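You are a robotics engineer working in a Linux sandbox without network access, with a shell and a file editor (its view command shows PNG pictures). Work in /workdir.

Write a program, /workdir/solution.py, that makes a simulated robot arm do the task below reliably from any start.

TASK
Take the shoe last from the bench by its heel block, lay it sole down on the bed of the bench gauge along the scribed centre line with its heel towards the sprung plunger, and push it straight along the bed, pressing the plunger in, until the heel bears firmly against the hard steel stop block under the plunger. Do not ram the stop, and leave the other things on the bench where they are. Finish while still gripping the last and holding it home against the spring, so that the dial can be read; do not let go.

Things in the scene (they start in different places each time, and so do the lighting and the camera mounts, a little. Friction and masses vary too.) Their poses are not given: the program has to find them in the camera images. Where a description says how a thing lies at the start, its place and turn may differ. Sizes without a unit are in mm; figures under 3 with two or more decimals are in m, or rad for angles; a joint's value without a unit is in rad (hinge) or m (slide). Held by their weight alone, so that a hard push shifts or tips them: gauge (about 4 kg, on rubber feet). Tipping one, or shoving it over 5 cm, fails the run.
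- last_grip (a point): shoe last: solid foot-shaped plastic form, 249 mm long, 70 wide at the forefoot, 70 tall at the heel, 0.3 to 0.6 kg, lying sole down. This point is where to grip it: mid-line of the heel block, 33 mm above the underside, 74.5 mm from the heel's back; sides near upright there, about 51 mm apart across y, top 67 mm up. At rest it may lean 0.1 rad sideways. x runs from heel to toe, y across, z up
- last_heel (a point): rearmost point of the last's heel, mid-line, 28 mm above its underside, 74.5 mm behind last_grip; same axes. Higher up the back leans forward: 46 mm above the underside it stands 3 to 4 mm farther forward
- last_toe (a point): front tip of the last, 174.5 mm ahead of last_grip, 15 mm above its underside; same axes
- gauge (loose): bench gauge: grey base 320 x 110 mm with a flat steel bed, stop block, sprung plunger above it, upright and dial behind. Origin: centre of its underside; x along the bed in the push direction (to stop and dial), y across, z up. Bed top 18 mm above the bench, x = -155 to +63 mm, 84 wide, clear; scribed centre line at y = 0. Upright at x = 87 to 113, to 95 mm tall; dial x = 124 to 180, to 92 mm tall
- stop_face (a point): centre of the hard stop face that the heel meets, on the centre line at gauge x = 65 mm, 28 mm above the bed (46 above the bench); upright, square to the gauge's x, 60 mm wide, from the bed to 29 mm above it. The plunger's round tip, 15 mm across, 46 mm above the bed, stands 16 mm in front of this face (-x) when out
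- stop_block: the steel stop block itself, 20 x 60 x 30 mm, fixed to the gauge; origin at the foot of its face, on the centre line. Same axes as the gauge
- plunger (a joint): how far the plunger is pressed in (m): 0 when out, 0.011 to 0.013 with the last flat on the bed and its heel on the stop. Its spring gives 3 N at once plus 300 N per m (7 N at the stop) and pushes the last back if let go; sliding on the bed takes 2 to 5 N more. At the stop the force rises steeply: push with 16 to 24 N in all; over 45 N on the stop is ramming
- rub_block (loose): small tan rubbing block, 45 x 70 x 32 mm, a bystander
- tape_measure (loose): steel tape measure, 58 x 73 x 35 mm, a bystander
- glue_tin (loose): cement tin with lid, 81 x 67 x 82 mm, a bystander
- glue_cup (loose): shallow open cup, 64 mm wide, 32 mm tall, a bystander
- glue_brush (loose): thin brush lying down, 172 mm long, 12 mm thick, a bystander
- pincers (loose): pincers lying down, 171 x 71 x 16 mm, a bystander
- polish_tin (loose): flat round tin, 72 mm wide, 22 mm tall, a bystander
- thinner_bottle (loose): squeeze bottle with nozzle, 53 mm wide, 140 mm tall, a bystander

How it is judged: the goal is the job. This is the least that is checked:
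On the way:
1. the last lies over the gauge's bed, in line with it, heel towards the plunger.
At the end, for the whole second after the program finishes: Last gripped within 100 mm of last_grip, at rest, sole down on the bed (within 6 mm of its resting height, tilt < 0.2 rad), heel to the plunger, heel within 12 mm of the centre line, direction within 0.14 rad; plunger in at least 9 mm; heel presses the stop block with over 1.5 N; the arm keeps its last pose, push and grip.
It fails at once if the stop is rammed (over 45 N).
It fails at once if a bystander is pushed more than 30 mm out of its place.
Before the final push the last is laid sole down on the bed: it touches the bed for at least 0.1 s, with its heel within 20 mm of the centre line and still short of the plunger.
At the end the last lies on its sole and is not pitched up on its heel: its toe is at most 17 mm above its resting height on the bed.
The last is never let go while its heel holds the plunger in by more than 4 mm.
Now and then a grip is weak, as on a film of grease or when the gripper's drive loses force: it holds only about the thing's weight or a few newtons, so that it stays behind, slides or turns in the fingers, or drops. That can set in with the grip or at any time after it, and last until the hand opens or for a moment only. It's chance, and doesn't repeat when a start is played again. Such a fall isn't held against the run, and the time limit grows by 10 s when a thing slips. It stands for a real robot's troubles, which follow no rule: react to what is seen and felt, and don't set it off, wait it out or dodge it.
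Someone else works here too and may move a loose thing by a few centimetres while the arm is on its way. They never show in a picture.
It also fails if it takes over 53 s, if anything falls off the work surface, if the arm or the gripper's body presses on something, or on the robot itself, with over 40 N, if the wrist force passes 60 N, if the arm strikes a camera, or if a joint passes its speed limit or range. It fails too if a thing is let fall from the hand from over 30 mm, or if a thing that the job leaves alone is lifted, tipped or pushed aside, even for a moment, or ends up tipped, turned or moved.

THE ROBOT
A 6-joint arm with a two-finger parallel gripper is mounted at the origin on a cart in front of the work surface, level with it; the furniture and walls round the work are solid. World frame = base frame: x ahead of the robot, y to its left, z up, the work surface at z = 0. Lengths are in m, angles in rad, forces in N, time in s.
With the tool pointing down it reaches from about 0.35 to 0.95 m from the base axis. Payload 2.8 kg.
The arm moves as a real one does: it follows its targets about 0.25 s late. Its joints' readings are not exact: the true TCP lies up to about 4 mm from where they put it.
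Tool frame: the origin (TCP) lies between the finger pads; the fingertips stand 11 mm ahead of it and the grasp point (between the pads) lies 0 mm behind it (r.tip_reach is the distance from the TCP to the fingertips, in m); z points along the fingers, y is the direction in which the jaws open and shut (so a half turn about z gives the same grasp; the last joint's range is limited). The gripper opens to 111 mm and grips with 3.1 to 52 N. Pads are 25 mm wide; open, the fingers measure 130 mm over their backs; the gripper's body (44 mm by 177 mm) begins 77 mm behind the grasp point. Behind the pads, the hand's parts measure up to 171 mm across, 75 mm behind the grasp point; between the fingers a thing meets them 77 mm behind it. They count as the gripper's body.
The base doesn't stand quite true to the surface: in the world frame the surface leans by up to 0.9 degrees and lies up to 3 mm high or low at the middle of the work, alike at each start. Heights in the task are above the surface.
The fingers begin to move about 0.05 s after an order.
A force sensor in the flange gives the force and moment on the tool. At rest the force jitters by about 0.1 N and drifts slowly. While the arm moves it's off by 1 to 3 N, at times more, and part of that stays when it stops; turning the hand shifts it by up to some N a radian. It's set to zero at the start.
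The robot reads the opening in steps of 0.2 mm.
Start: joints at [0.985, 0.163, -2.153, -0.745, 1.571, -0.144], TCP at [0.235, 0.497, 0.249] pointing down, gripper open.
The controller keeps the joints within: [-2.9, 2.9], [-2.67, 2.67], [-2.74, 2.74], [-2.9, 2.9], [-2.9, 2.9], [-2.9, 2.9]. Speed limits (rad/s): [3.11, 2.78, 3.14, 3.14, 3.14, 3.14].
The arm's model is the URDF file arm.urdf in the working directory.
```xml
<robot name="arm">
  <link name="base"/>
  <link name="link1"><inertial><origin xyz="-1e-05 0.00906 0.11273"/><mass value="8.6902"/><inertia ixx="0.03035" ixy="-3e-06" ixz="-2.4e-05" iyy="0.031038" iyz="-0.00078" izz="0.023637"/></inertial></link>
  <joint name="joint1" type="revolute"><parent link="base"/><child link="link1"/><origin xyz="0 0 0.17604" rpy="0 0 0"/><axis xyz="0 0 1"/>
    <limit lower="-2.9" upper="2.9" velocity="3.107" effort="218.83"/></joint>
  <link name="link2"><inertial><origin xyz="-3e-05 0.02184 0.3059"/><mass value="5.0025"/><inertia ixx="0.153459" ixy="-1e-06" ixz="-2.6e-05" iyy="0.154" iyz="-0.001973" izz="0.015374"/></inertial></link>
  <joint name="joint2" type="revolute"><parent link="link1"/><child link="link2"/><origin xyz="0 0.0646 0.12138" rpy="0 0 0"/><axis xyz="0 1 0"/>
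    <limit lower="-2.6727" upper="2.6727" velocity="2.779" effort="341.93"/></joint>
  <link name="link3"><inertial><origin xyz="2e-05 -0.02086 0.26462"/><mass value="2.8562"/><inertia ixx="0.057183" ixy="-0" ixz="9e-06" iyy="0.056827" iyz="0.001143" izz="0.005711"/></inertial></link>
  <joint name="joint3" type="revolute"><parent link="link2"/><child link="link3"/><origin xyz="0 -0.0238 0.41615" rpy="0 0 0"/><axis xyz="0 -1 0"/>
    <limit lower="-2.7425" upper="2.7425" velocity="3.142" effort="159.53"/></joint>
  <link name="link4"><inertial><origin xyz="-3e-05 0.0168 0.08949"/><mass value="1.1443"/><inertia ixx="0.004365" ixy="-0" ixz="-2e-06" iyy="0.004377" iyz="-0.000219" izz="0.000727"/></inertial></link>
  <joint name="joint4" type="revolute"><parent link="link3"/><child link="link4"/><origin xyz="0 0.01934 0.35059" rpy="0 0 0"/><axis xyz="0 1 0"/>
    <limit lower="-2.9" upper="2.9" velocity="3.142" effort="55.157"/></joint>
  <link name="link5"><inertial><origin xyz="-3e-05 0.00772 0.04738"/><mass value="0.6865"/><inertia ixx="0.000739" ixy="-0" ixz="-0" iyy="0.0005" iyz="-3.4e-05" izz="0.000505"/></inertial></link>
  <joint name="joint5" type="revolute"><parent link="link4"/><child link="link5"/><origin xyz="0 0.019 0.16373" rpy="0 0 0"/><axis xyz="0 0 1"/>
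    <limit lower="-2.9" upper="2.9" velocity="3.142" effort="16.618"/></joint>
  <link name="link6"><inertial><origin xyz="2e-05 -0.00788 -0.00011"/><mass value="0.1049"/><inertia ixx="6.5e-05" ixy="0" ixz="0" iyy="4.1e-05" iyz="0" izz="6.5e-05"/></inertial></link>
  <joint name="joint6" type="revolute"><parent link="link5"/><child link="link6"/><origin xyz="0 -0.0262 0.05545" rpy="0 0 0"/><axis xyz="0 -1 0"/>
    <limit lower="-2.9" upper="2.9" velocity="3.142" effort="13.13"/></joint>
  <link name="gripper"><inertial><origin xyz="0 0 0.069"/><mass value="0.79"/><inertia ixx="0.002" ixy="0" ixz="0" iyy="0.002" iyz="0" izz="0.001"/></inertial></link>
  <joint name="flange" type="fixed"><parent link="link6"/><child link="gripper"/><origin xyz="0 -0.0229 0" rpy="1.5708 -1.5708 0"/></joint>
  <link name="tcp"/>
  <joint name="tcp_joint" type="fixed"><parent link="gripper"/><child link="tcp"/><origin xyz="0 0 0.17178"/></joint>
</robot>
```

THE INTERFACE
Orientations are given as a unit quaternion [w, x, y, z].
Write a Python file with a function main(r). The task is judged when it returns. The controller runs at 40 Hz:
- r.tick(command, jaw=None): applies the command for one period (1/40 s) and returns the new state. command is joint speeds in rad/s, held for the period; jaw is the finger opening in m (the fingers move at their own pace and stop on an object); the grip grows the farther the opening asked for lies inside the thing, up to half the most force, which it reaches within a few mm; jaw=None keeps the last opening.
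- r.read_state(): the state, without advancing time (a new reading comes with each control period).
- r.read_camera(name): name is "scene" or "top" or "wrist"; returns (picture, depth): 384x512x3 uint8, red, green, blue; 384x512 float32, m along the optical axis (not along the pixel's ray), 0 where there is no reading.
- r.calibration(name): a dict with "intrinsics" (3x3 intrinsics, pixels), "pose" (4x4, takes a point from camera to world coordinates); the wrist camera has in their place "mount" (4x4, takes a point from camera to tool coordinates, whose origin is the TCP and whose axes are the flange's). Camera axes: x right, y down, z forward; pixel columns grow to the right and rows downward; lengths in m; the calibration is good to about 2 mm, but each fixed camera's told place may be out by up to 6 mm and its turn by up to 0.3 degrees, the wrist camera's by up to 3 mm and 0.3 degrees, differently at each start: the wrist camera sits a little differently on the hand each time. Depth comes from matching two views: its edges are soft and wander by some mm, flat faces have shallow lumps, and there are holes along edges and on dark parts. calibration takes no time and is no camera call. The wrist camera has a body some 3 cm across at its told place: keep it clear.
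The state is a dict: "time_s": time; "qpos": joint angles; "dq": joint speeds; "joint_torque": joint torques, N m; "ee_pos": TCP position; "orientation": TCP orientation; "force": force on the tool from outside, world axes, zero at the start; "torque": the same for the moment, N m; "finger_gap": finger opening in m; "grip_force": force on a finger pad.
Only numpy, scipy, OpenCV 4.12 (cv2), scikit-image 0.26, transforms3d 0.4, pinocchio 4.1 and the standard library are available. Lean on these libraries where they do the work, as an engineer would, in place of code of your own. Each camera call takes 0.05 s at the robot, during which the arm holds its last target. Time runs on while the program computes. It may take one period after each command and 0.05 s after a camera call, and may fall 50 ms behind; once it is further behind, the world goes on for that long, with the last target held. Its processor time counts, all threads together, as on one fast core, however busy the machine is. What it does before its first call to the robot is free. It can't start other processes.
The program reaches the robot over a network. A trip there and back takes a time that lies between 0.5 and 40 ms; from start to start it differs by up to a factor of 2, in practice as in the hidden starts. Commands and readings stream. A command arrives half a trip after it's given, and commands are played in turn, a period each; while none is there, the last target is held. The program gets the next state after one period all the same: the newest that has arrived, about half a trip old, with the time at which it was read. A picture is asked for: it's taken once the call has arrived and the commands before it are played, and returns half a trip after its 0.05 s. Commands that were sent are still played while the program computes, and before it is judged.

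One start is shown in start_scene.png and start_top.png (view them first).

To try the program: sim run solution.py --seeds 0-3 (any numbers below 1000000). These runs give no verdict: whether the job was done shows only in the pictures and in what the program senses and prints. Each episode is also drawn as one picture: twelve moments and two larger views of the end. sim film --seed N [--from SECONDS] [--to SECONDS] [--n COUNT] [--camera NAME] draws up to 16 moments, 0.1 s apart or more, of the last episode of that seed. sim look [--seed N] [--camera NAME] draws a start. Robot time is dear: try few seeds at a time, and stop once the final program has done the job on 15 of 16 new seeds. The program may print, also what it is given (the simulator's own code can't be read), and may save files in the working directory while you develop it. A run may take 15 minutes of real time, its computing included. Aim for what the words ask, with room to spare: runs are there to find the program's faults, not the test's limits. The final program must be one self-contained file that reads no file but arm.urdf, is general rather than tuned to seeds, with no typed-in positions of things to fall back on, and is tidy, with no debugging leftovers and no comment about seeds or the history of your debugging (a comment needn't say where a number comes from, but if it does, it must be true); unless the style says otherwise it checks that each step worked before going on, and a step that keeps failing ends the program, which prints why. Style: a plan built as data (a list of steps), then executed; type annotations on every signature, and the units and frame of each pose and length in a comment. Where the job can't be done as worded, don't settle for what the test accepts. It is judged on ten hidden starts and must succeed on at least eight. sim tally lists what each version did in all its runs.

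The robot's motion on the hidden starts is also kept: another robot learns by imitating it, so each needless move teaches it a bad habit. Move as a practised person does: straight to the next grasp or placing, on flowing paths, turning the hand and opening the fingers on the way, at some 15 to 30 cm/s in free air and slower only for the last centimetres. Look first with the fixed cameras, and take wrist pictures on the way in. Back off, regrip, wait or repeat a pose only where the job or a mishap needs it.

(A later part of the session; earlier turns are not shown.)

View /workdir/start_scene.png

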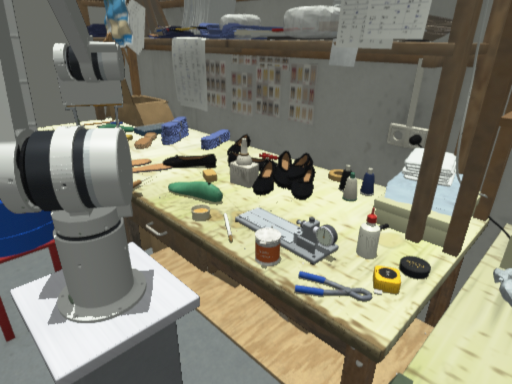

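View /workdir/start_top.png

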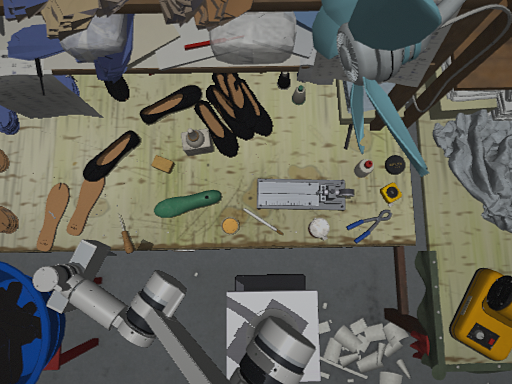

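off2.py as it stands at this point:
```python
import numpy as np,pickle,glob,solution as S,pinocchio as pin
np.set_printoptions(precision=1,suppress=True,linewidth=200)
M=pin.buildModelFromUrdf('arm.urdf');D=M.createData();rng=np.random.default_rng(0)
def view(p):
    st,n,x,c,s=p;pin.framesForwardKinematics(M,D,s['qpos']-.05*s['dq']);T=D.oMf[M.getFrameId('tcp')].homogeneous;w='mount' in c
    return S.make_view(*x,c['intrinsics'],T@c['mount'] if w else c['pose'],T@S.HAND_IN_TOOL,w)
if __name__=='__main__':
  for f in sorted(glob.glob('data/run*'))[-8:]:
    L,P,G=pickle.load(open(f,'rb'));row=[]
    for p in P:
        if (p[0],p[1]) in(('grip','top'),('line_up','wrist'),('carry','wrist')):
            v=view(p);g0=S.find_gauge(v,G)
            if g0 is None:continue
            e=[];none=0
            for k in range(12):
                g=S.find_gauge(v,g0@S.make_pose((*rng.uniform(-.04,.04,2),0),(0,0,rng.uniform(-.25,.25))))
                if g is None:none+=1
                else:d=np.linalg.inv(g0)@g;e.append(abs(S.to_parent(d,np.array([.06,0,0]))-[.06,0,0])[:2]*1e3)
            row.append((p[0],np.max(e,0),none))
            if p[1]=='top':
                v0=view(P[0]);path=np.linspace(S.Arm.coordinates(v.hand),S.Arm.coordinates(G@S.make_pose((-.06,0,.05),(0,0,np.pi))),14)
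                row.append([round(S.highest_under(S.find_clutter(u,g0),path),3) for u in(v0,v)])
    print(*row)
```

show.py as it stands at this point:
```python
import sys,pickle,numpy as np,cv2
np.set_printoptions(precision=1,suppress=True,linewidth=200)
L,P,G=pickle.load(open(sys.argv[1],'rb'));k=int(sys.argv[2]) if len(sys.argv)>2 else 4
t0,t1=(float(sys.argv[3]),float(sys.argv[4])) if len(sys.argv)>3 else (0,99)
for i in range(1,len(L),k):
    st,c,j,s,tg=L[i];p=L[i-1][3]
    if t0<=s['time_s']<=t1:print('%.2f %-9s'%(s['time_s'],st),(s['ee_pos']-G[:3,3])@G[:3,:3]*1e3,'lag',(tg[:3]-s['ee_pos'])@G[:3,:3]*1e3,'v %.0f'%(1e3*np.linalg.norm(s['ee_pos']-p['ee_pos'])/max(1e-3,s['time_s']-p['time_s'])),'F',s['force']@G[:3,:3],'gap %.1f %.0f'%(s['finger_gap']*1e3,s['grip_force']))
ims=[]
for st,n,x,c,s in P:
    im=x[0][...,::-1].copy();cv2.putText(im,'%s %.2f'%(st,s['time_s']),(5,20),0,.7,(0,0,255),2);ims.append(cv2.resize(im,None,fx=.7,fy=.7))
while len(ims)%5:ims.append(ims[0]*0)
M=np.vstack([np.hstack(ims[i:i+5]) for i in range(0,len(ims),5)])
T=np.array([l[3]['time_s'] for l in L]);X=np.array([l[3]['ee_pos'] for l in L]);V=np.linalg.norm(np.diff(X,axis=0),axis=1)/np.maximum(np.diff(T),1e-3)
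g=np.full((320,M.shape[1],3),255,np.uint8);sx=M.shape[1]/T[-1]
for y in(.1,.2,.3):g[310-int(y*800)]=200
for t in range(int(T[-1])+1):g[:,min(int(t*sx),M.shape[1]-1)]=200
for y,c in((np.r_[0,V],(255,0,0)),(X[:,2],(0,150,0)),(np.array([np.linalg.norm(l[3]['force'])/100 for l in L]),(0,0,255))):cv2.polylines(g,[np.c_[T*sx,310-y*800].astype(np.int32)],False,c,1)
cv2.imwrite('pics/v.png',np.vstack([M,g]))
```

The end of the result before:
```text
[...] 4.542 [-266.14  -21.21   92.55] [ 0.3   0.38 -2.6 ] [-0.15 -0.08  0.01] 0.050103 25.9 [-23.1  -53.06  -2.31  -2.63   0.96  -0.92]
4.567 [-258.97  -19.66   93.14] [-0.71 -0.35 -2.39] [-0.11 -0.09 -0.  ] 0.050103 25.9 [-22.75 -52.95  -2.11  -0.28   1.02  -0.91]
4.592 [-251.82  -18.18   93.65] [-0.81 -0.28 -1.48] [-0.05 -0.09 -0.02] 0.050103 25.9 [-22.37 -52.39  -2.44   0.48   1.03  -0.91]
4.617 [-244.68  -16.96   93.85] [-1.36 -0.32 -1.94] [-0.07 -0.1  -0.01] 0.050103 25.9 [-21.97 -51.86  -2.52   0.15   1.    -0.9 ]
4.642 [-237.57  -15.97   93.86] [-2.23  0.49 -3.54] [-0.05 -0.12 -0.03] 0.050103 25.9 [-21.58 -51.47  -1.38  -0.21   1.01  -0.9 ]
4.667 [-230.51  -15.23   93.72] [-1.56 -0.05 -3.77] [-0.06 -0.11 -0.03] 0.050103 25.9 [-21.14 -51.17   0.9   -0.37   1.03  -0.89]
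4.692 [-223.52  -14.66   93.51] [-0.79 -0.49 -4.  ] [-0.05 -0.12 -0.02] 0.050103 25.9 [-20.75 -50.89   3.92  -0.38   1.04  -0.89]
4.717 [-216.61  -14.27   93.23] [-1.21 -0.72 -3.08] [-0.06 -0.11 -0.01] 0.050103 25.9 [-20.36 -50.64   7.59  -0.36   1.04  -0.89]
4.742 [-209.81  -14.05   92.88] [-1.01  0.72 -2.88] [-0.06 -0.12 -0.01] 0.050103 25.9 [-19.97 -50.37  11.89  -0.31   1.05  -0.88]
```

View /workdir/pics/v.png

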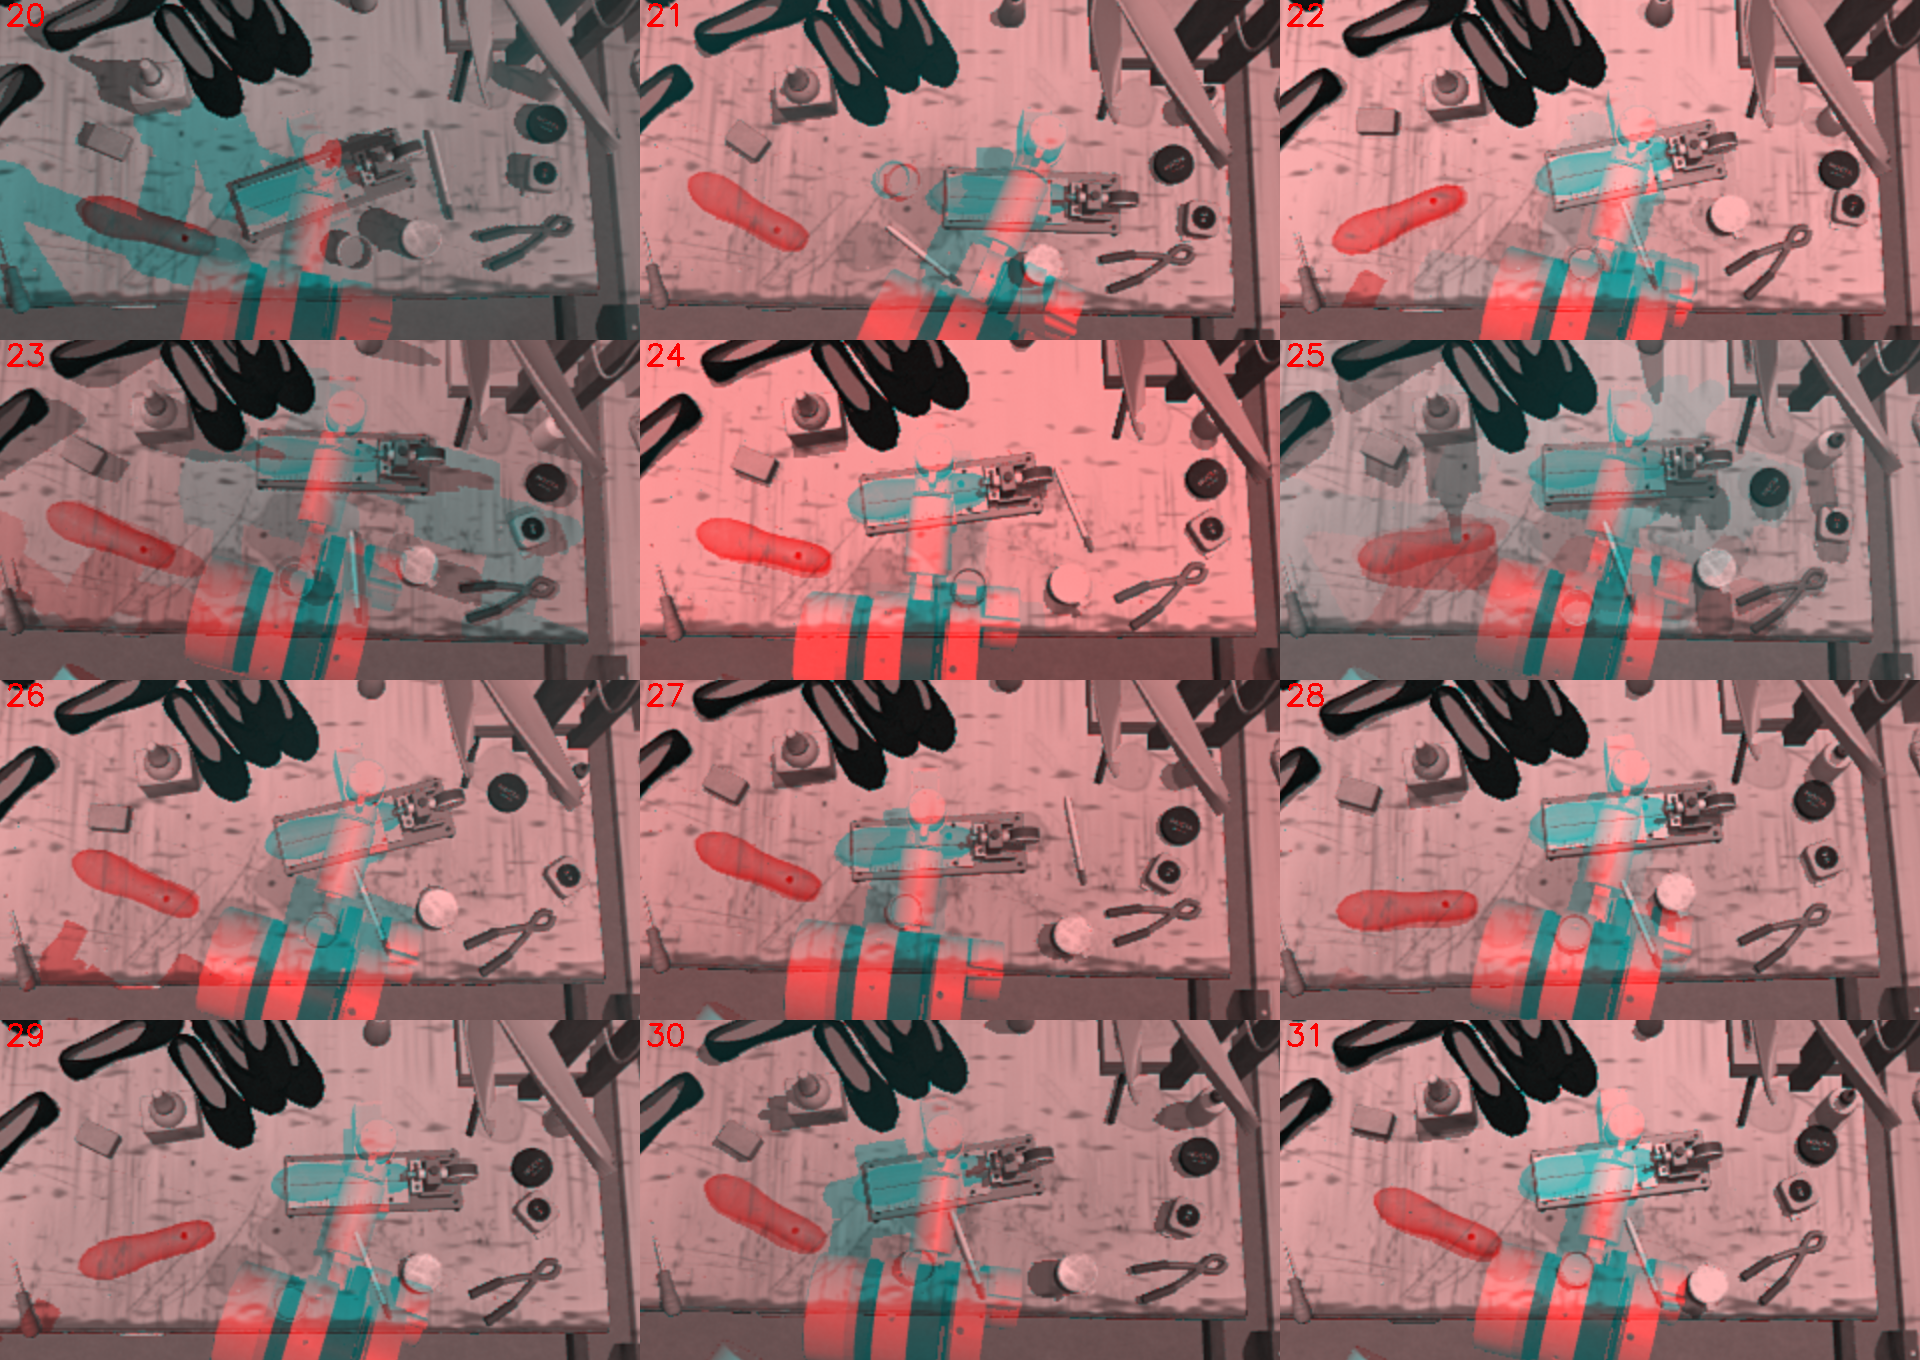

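```bash
cd /workdir && cat > off9.py <<'E'
from off2 import *
import cv2
seen=set()
for f in sorted(glob.glob('data/run*')):
    L,P,G=pickle.load(open(f,'rb'));v=view(P[0]);g=S.find_gauge(v);key=tuple(np.round(g[:2,3],2))
    c=S.to_local(g,S.find_clutter(v,g));c=c[(c[:,0]<-.1)&(c[:,0]>-.3)&(abs(c[:,1])<.07)&(c[:,2]>.018)]
    if key in seen: continue
    seen.add(key)
    if len(c)>3:
        d=np.hypot(c[:,0]+.16,np.maximum(abs(c[:,1])-.0,0));print(f,g[:3,3]*1e3,len(c),(c[np.argsort(d)[:4]]*1e3).tolist() and c[np.argsort(d)[:4]].mean(0)*1e3,'zmax',c[:,2].max())
L,P,G=pickle.load(open('data/run_1799226265.564.pkl','rb'));ims=[]
for p in (P[0],P[3]):
    v=view(p);g=S.find_gauge(v);l=S.to_local(g,v.points);m=v.valid&(abs(l[...,0]+.15)<.2)&(abs(l[...,1])<.1)
    im=np.zeros((600,1200,3),np.uint8);im2=im.copy()
    for q,col in zip(l[m],p[2][0][m]):
        xy=(int((q[0]+.35)*3000),int((.1-q[1])*3000));cv2.circle(im,xy,6,[int(k) for k in col[::-1]],-1);cv2.circle(im2,xy,5,cv2.applyColorMap(np.uint8([[np.clip(q[2]*6000,0,255)]]),cv2.COLORMAP_TURBO)[0,0].tolist(),-1)
    for i in(im,im2):
        for h,col in((.023,(0,0,255)),(.037,(0,255,0)),(.047,(255,0,0))):
            x=h-(S.SECTIONS[:,0]+.0745);o=np.r_[np.c_[x,S.SECTIONS[:,1]],np.c_[x,-S.SECTIONS[:,1]][::-1]];cv2.polylines(i,[np.c_[(o[:,0]+.35)*3000,(.1-o[:,1])*3000].astype(np.int32)],True,col,1)
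    ims.append(np.hstack([im[:,:900],im2[:,:900]]))
cv2.imwrite('pics/v.png',np.vstack(ims))
E
python off9.py; cat out_a.txt | head -5; for f in $(ls data/run_17992264*); do echo $f; done
```

View /workdir/pics/v.png

View /workdir/pics/film_42_21.png

```text
data/run_1799225548.377.pkl [ 575.6 -165.2   -0.7] 7 [-292.6   67.2   20.3] zmax 0.02537276476545578
data/run_1799225900.323.pkl [565.2 -70.5   0.7] 15 [-214.7   67.2   25.5] zmax 0.030884948729369675
data/run_1799226048.742.pkl [603.1 -73.6  -0.6] 227 [-200.    40.4   21.5] zmax 0.08721905278103725
data/run_1799226265.564.pkl [ 503.3 -150.9   -0.4] 108 [-206.9   18.6   19.9] zmax 0.02776819877042466
data/run_1799226268.237.pkl [623.8 -76.3  -0.1] 267 [-199.1   17.8   23.6] zmax 0.10241928530618963
data/run_1799226292.446.pkl [599.  -79.8   0.1] 78 [-198.7   53.9   21.9] zmax 0.03904226302860932
data/run_1799226316.979.pkl [588.8 -83.7  -0.1] 29 [-209.4   61.    22.2] zmax 0.031334055833908664
seed 28: ran (11.89 s, 0.05 s of it while the program computed)
  peaks (forces smoothed over 0.04 s; joint_speed as a share of its limit): {'wrist_N': 24.13, 'joint_speed': 0.44}
  printed:
       0.07 survey last 431.9 268.5 34.1 | 0.000 -0.000 1.559   inhand -121.8 -275.6 -214.9 | -0.001 -0.002 0.430
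       0.07 survey GAUGE 588.8 -83.7 -0.1 | -0.005 0.003 -1.491
data/run_1799226485.769.pkl
data/run_1799226487.380.pkl
data/run_1799226488.735.pkl
```

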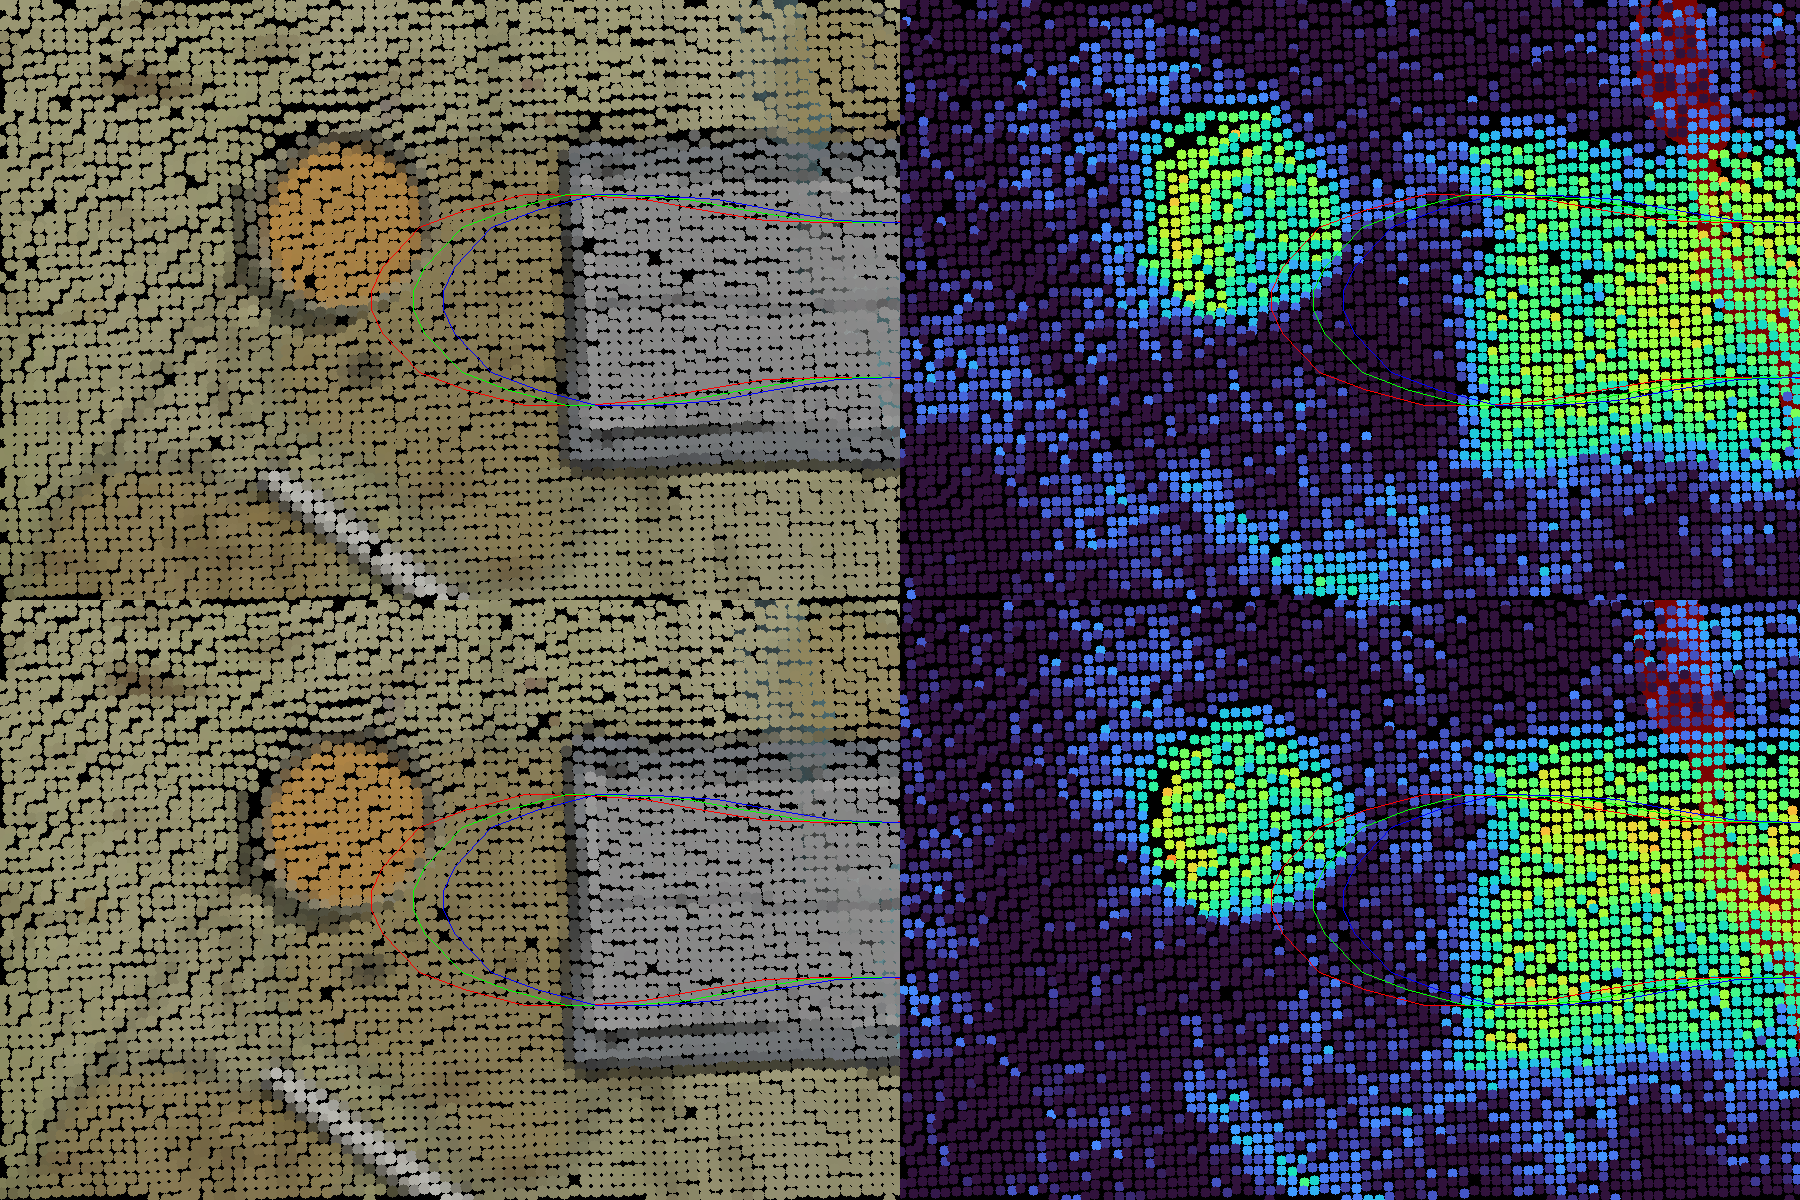

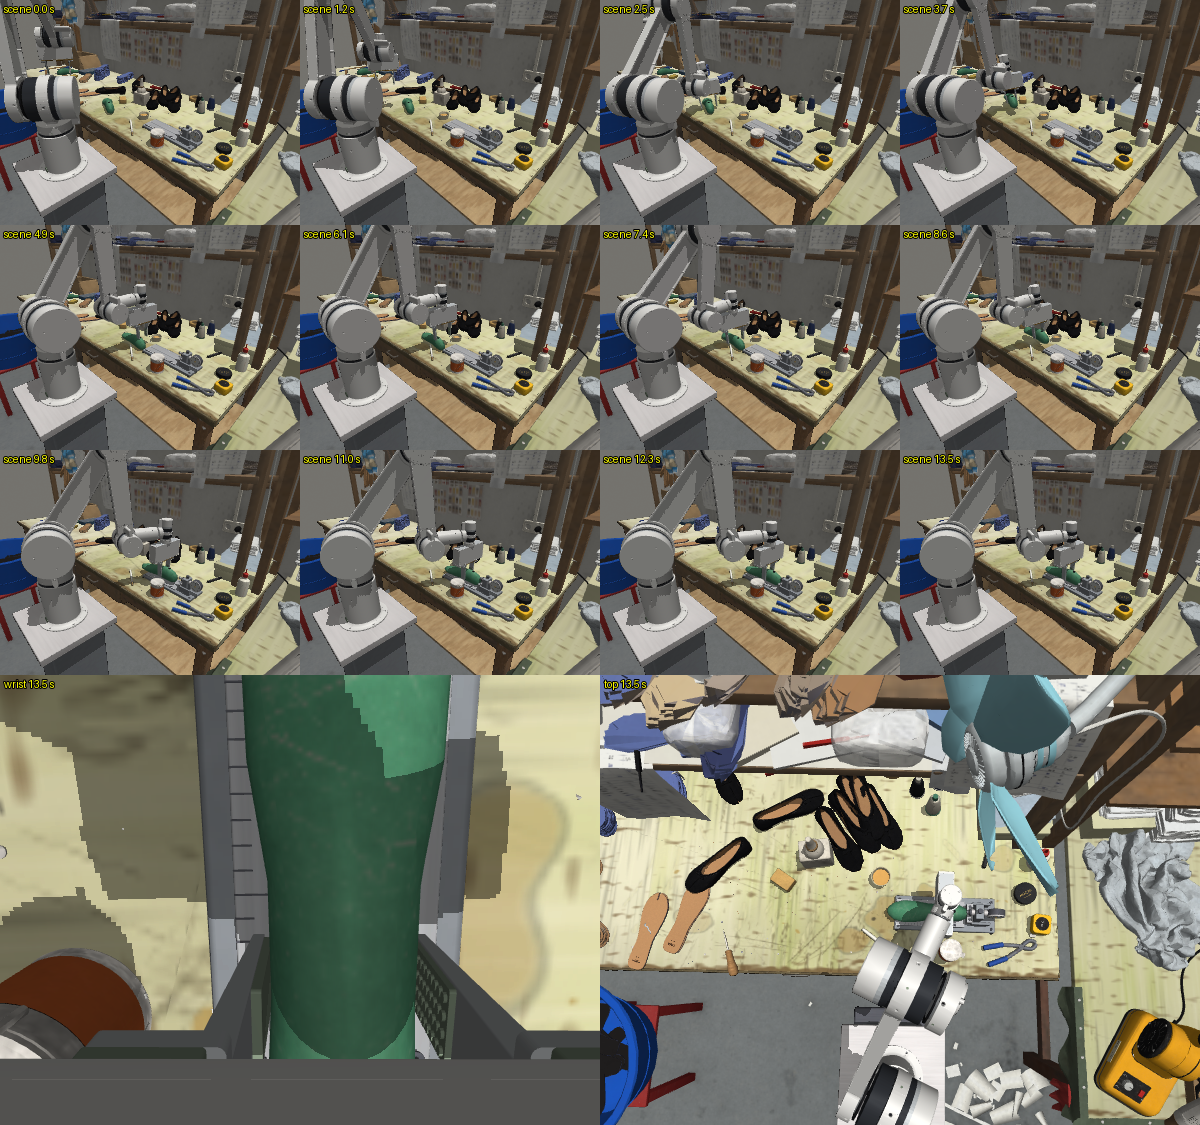

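```bash
cd /workdir && sim film --seed 21 --from 4.2 --to 8.7 --n 16 --camera top; for f in data/run_17992264*; do python - $f <<'E'
import pickle,sys
L,P,G=pickle.load(open(sys.argv[1],'rb'));print(sys.argv[1],G[:3,3],L[-1][3]['time_s'])
E
done
```

```text
picture: /workdir/pics/part_1_21.png
data/run_1799226485.769.pkl [ 5.98900149e-01 -7.97755742e-02  7.84430875e-05] 10.1083
data/run_1799226487.380.pkl [ 0.49958752 -0.15367835  0.00292973] 12.1583
data/run_1799226488.735.pkl [ 0.50545544 -0.03053928  0.00308548] 13.75
```

View /workdir/pics/part_1_21.png

```bash
cd /workdir && python show.py data/run_1799226487.380.pkl 3 4.0 11
```

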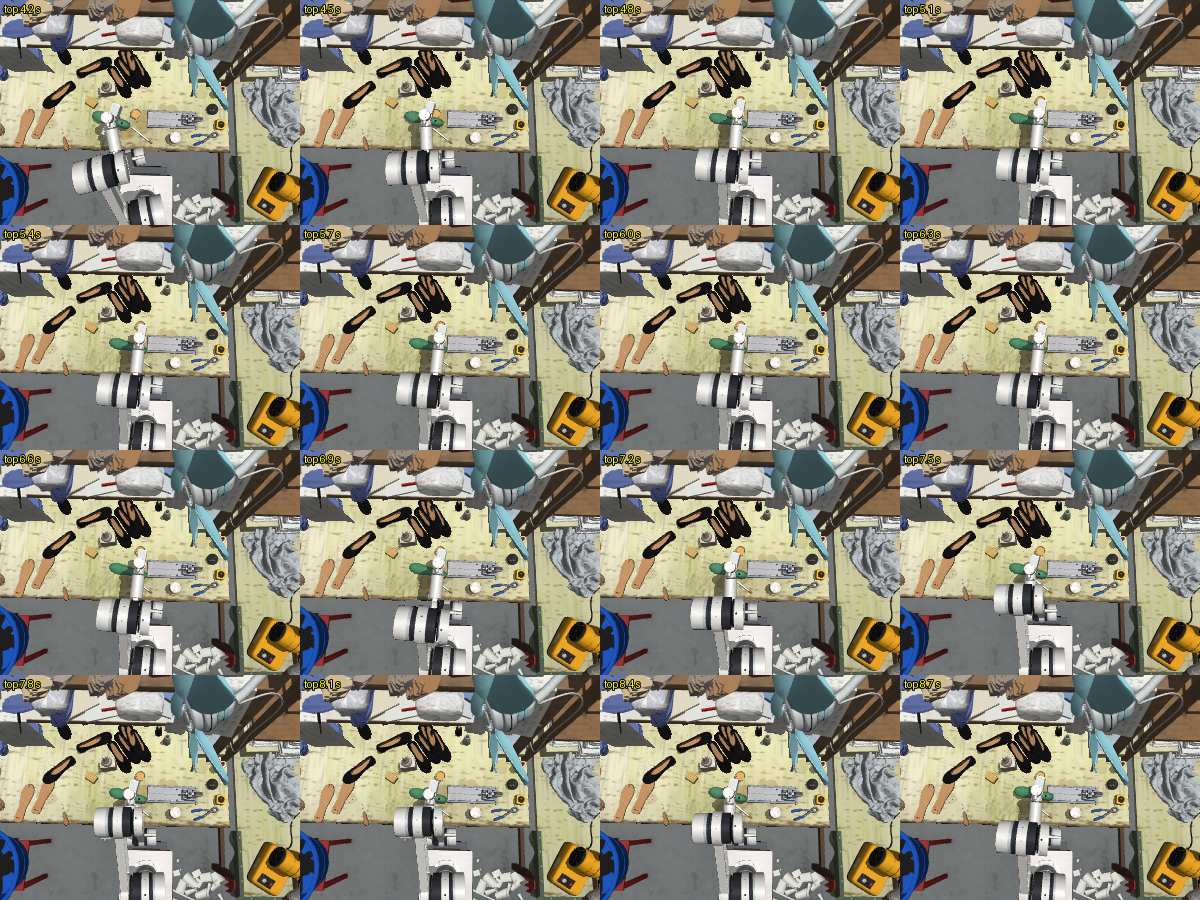

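```text
4.02 carry     [-393.3  -42.    74.2] lag [65.2  8.9  2.1] v 226 F [-0.6 -0.9 -2.6] gap 51.5 26
4.09 carry     [-375.9  -39.5   74.1] lag [67.7  9.2  2.1] v 238 F [ 1.1 -0.3 -2.6] gap 51.5 26
4.17 carry     [-357.7  -36.9   74. ] lag [69.8  9.4  2.1] v 249 F [ 0.   0.4 -2.4] gap 51.5 26
4.24 carry     [-338.7  -34.2   73.9] lag [71.3  9.4  2.1] v 258 F [-0.6  1.1 -3.5] gap 51.5 26
4.32 carry     [-319.2  -31.4   73.8] lag [72.1  9.4  2.2] v 265 F [-1.2  0.2 -3.1] gap 51.5 26
4.39 carry     [-299.2  -28.5   73.7] lag [72.4  9.3  2.2] v 270 F [ 0.  -0.6 -3. ] gap 51.5 26
4.47 carry     [-279.1  -25.4   74. ] lag [72.   8.9  1.9] v 272 F [ 0.6  0.6 -3.4] gap 51.6 11
4.54 let_go    [-259.1  -21.3   75.2] lag [58.4  5.7  0.6] v 275 F [0.4 0.5 0.8] gap 56.1 0
4.62 let_go    [-239.1  -17.1   76.7] lag [38.5  1.5 -0.8] v 267 F [ 0.5 -1.8  1.8] gap 57.6 2
4.69 let_go    [-222.4  -15.    76.8] lag [21.8 -0.6 -1. ] v 197 F [ 0.2 -0.5 -0.9] gap 58.0 0
4.83 let_go    [-207.4  -13.7   76.8] lag [ 6.7 -1.9 -1. ] v 83 F [0.3 0.7 0.2] gap 47.5 0
4.91 let_go    [-204.6  -13.7   76.6] lag [ 3.9 -1.9 -0.8] v 29 F [-1.2  0.2  0.2] gap 44.1 0
4.98 let_go    [-203.2  -14.1   76.5] lag [ 2.5 -1.5 -0.6] v 18 F [-0.9  0.2  0.5] gap 51.1 0
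5.06 let_go    [-202.4  -14.7   76.2] lag [ 1.7 -0.9 -0.4] v 10 F [-0.7  0.   0.4] gap 60.0 0
5.13 let_go    [-201.8  -14.9   76.2] lag [ 1.2 -0.7 -0.4] v 7 F [-0.7  0.7  0.1] gap 69.1 0
5.21 let_go    [-201.4  -14.9   76.3] lag [ 0.8 -0.7 -0.5] v 5 F [-0.4  0.2  0.2] gap 78.3 0
5.28 let_go    [-201.1  -15.    76.3] lag [ 0.5 -0.7 -0.5] v 3 F [-0.6  0.3  0.3] gap 86.7 0
5.42 let_go    [-200.8  -15.    76.3] lag [ 0.2 -0.6 -0.5] v 2 F [-0.8  0.2  0.4] gap 89.8 0
5.57 let_go    [-200.7  -15.    76.3] lag [ 0.  -0.6 -0.5] v 1 F [-0.8  0.3  0.3] gap 89.9 0
5.71 let_go    [-200.6  -15.1   76.3] lag [-0.  -0.6 -0.5] v 0 F [-0.8  0.3  0.1] gap 89.9 0
5.78 let_go    [-200.6  -15.1   76.3] lag [-0.  -0.6 -0.5] v 1 F [-0.8  0.2  0.1] gap 89.9 0
5.92 let_go    [-200.6  -15.1   76.3] lag [-0.  -0.5 -0.5] v 0 F [-0.6  0.4  0.1] gap 89.9 0
6.07 let_go    [-200.6  -15.1   76.3] lag [-0.  -0.5 -0.5] v 0 F [-0.6  0.1  0.2] gap 89.9 0
6.21 let_go    [-200.6  -15.1   76.3] lag [-0.  -0.5 -0.5] v 0 F [-0.8  0.2  0.2] gap 89.9 0
6.28 let_go    [-200.6  -15.1   76.3] lag [-0.  -0.5 -0.5] v 1 F [-0.6  0.3  0.2] gap 89.9 0
6.42 approach  [-200.6  -15.1   76.3] lag [-0.  -0.5  1.7] v 1 F [-0.8  0.   0.1] gap 89.9 0
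6.50 approach  [-200.6  -15.1   76.3] lag [-0.  -0.5  7.4] v 1 F [-0.7  0.2  0.2] gap 89.9 0
6.58 approach  [-200.6  -15.4   76.4] lag [ 0.  -0.2 14.7] v 8 F [-1.   0.1 -0.5] gap 89.9 0
6.72 descend   [-200.6  -16.1   81.5] lag [-5.9 -1.4 18. ] v 48 F [-0.2 -0.1 -0.3] gap 89.9 0
6.79 descend   [-200.6  -15.6   88.2] lag [-28.   -8.8   5. ] v 99 F [ 0.  -0.6 -0.2] gap 89.9 0
6.87 descend   [-201.1  -14.2   95.8] lag [-42.1 -14.7 -12.1] v 99 F [-0.1  1.5  1.9] gap 89.9 0
6.94 descend   [-207.8  -16.7   98.1] lag [-39.1 -13.3 -26.1] v 122 F [ 0.6 -0.4 -0.7] gap 89.9 0
7.02 descend   [-219.4  -18.6   98.4] lag [-27.5 -11.3 -39.1] v 168 F [-1.2  1.   1.1] gap 89.9 0
7.09 descend   [-230.4  -21.3   92.3] lag [-16.6  -8.6 -45.2] v 173 F [-0.9 -0.4 -0.1] gap 89.9 0
7.17 descend   [-237.2  -23.6   81.8] lag [ -9.8  -6.2 -44.9] v 171 F [-1.3  0.6  0.2] gap 89.9 0
7.24 descend   [-240.8  -25.6   69.4] lag [ -6.3  -4.2 -39.8] v 176 F [-1.   1.  -0.5] gap 89.9 0
7.32 descend   [-242.4  -28.4   56.6] lag [ -4.7  -1.4 -30.5] v 173 F [-0.1  1.6 -0.7] gap 89.9 0
7.39 descend   [-243.1  -31.5   45.1] lag [ -4.    1.7 -19.1] v 152 F [ 0.5  1.2 -0.1] gap 89.9 0
7.47 descend   [-243.4  -33.1   36.4] lag [ -3.7   3.3 -10.4] v 101 F [-0.4  0.6 -0.5] gap 89.9 0
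7.67 grip      [-245.   -30.4   29.4] lag [-2.1  0.6 -3.4] v 22 F [-0.4  0.6  0.2] gap 78.7 0
7.74 grip      [-245.8  -29.6   29. ] lag [-1.3 -0.2 -3. ] v 14 F [-0.2  0.2  0.4] gap 69.6 0
7.82 grip      [-246.4  -29.2   28.5] lag [-0.7 -0.6 -2.5] v 10 F [-0.6  0.4  0.4] gap 60.5 0
7.89 grip      [-246.7  -29.2   27.9] lag [-0.4 -0.6 -2. ] v 9 F [-0.5  3.6 -0.8] gap 51.3 8
7.97 carry     [-246.8  -28.9   27.8] lag [ 0.1 -0.2  0.4] v 4 F [ 0.5 -1.3  6.1] gap 51.0 26
8.04 carry     [-246.9  -28.8   27.7] lag [ 0.2 -0.4  5.3] v 2 F [ 1.2 -2.3  8.8] gap 51.0 26
8.12 carry     [-246.9  -28.7   27.7] lag [ 0.2 -0.5 14.7] v 0 F [ 0.7 -1.9  8.1] gap 51.0 26
8.19 carry     [-246.9  -28.7   28.1] lag [ 1.9 -0.2 26.1] v 7 F [-0.2  0.7 -1.7] gap 51.0 26
8.27 carry     [-246.9  -29.2   30. ] lag [ 8.1  1.2 35.2] v 50 F [-0.4  0.3 -4.8] gap 51.0 26
8.34 carry     [-247.   -27.2   38. ] lag [18.8  0.8 35.2] v 129 F [-0.1  0.7 -4.4] gap 51.0 26
8.42 carry     [-246.5  -25.9   48.6] lag [32.8  1.9 27.2] v 149 F [-0.8  0.6 -3.3] gap 51.0 26
8.49 carry     [-242.2  -24.1   59.7] lag [46.   2.9 16.1] v 168 F [-1.2 -0.4 -2.7] gap 51.0 26
8.57 carry     [-233.6  -21.5   69. ] lag [57.3  3.4  6.7] v 174 F [-1.5  1.5 -2.6] gap 51.0 26
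8.71 carry     [-207.3  -19.3   75.1] lag [71.8  8.1  0.5] v 224 F [-1.4  1.2 -3.9] gap 51.0 26
8.78 carry     [-190.2  -18.9   74.6] lag [72.3 11.2  0.9] v 221 F [-0.9 -0.4 -4.8] gap 51.0 26
8.86 carry     [-172.3  -16.3   74.2] lag [69.9 11.8  1.3] v 257 F [-1.5 -0.3 -3.6] gap 51.0 26
8.93 carry     [-152.5  -12.6   74. ] lag [63.4 10.8  1.4] v 270 F [ 0.3  0.4 -2.6] gap 51.0 26
9.01 carry     [-133.6   -8.8   74.3] lag [56.   9.   1.1] v 248 F [-0.2  0.2 -3.6] gap 51.0 26
9.08 carry     [-116.8   -5.5   74.5] lag [47.4  7.1  0.9] v 219 F [ 1.2  1.1 -4.3] gap 51.0 26
9.22 carry     [-91.2  -0.8  74.6] lag [29.7  1.9 -1.8] v 159 F [-1.1  0.3 -3.1] gap 51.0 26
9.30 carry     [-81.7   0.7  74.6] lag [26.6 -1.1 -6.4] v 111 F [ 0.3  0.3 -2.4] gap 51.0 26
9.38 carry     [-74.6   1.6  74.6] lag [ 24.7  -3.2 -12. ] v 90 F [-1.4  0.1 -3. ] gap 51.0 26
9.45 carry     [-67.4   2.3  75. ] lag [ 18.5  -4.1 -17.5] v 97 F [-0.1  0.5 -2.6] gap 51.0 26
9.59 line_up   [-56.1   0.2  67.5] lag [  7.2  -2.  -13.8] v 98 F [ 0.   0.2 -2.5] gap 51.0 26
9.67 line_up   [-53.   -0.9  61.3] lag [ 4.1 -0.9 -7.7] v 92 F [-0.5  0.4 -2.4] gap 51.0 26
9.74 lay_down  [-51.6  -2.2  56.1] lag [ 3.7  0.3 -3.5] v 61 F [-1.  -0.1 -3.6] gap 51.0 26
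9.82 lay_down  [-50.5  -2.5  53.8] lag [ 3.4  0.6 -3.8] v 23 F [-0.7 -0.4 -4. ] gap 51.0 26
9.89 lay_down  [-49.5  -1.9  53.6] lag [ 3.2 -0.1 -6.7] v 19 F [-0.6  0.1 -3.8] gap 51.0 26
9.97 lay_down  [-48.4  -1.1  53.5] lag [ 2.8 -1.  -8.9] v 19 F [-0.3  0.4 -3.2] gap 51.0 26
10.04 lay_down  [-47.4  -0.7  52.1] lag [ 2.5 -1.3 -8.2] v 29 F [-1.   0.5 -2.8] gap 51.0 26
10.12 lay_down  [-46.6  -1.   49.3] lag [ 1.7 -1.  -5.7] v 42 F [-0.3  0.1 -2.2] gap 51.0 26
10.19 lay_down  [-45.9  -1.6  46.4] lag [ 1.1 -0.4 -3.1] v 37 F [ 0.6  0.4 -3.1] gap 51.0 26
10.27 push_home [-45.3  -1.4  45.2] lag [ 0.9 -0.7 -2.1] v 17 F [-1.7 -1.9  8.4] gap 51.0 26
10.34 push_home [-44.8  -0.7  45.2] lag [ 2.3 -1.4 -2.1] v 8 F [-2.  -1.4  8. ] gap 51.0 26
10.42 push_home [-44.4  -0.4  45.1] lag [ 4.8 -1.7 -2.1] v 6 F [-2.7 -1.   8.8] gap 51.0 26
10.49 push_home [-43.6  -0.2  45.1] lag [ 7.6 -1.9 -2.1] v 14 F [-2.5 -0.6  8.7] gap 51.0 26
10.57 push_home [-42.1   0.   45.1] lag [ 9.7 -2.1 -2.1] v 25 F [-3.1  0.1  7.2] gap 51.0 26
10.64 push_home [-39.6   0.2  45.2] lag [10.1 -2.2 -2.2] v 36 F [-2.7  0.1  4.8] gap 51.0 26
10.72 push_home [-36.6   0.2  45.3] lag [ 9.  -2.3 -2.3] v 43 F [-1.6  0.3  1.6] gap 51.0 26
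10.79 push_home [-33.4   0.3  45.3] lag [ 7.2 -2.5 -2.4] v 39 F [-4.9 -0.3  0.1] gap 51.0 26
10.87 push_home [-30.8   0.1  45.1] lag [ 5.8 -2.5 -2.3] v 33 F [-7.4 -0.3  7.2] gap 51.0 26
10.94 push_home [-28.7   0.1  45.1] lag [ 4.6 -2.5 -2.2] v 26 F [-7.6 -0.8  7.1] gap 51.0 26
```

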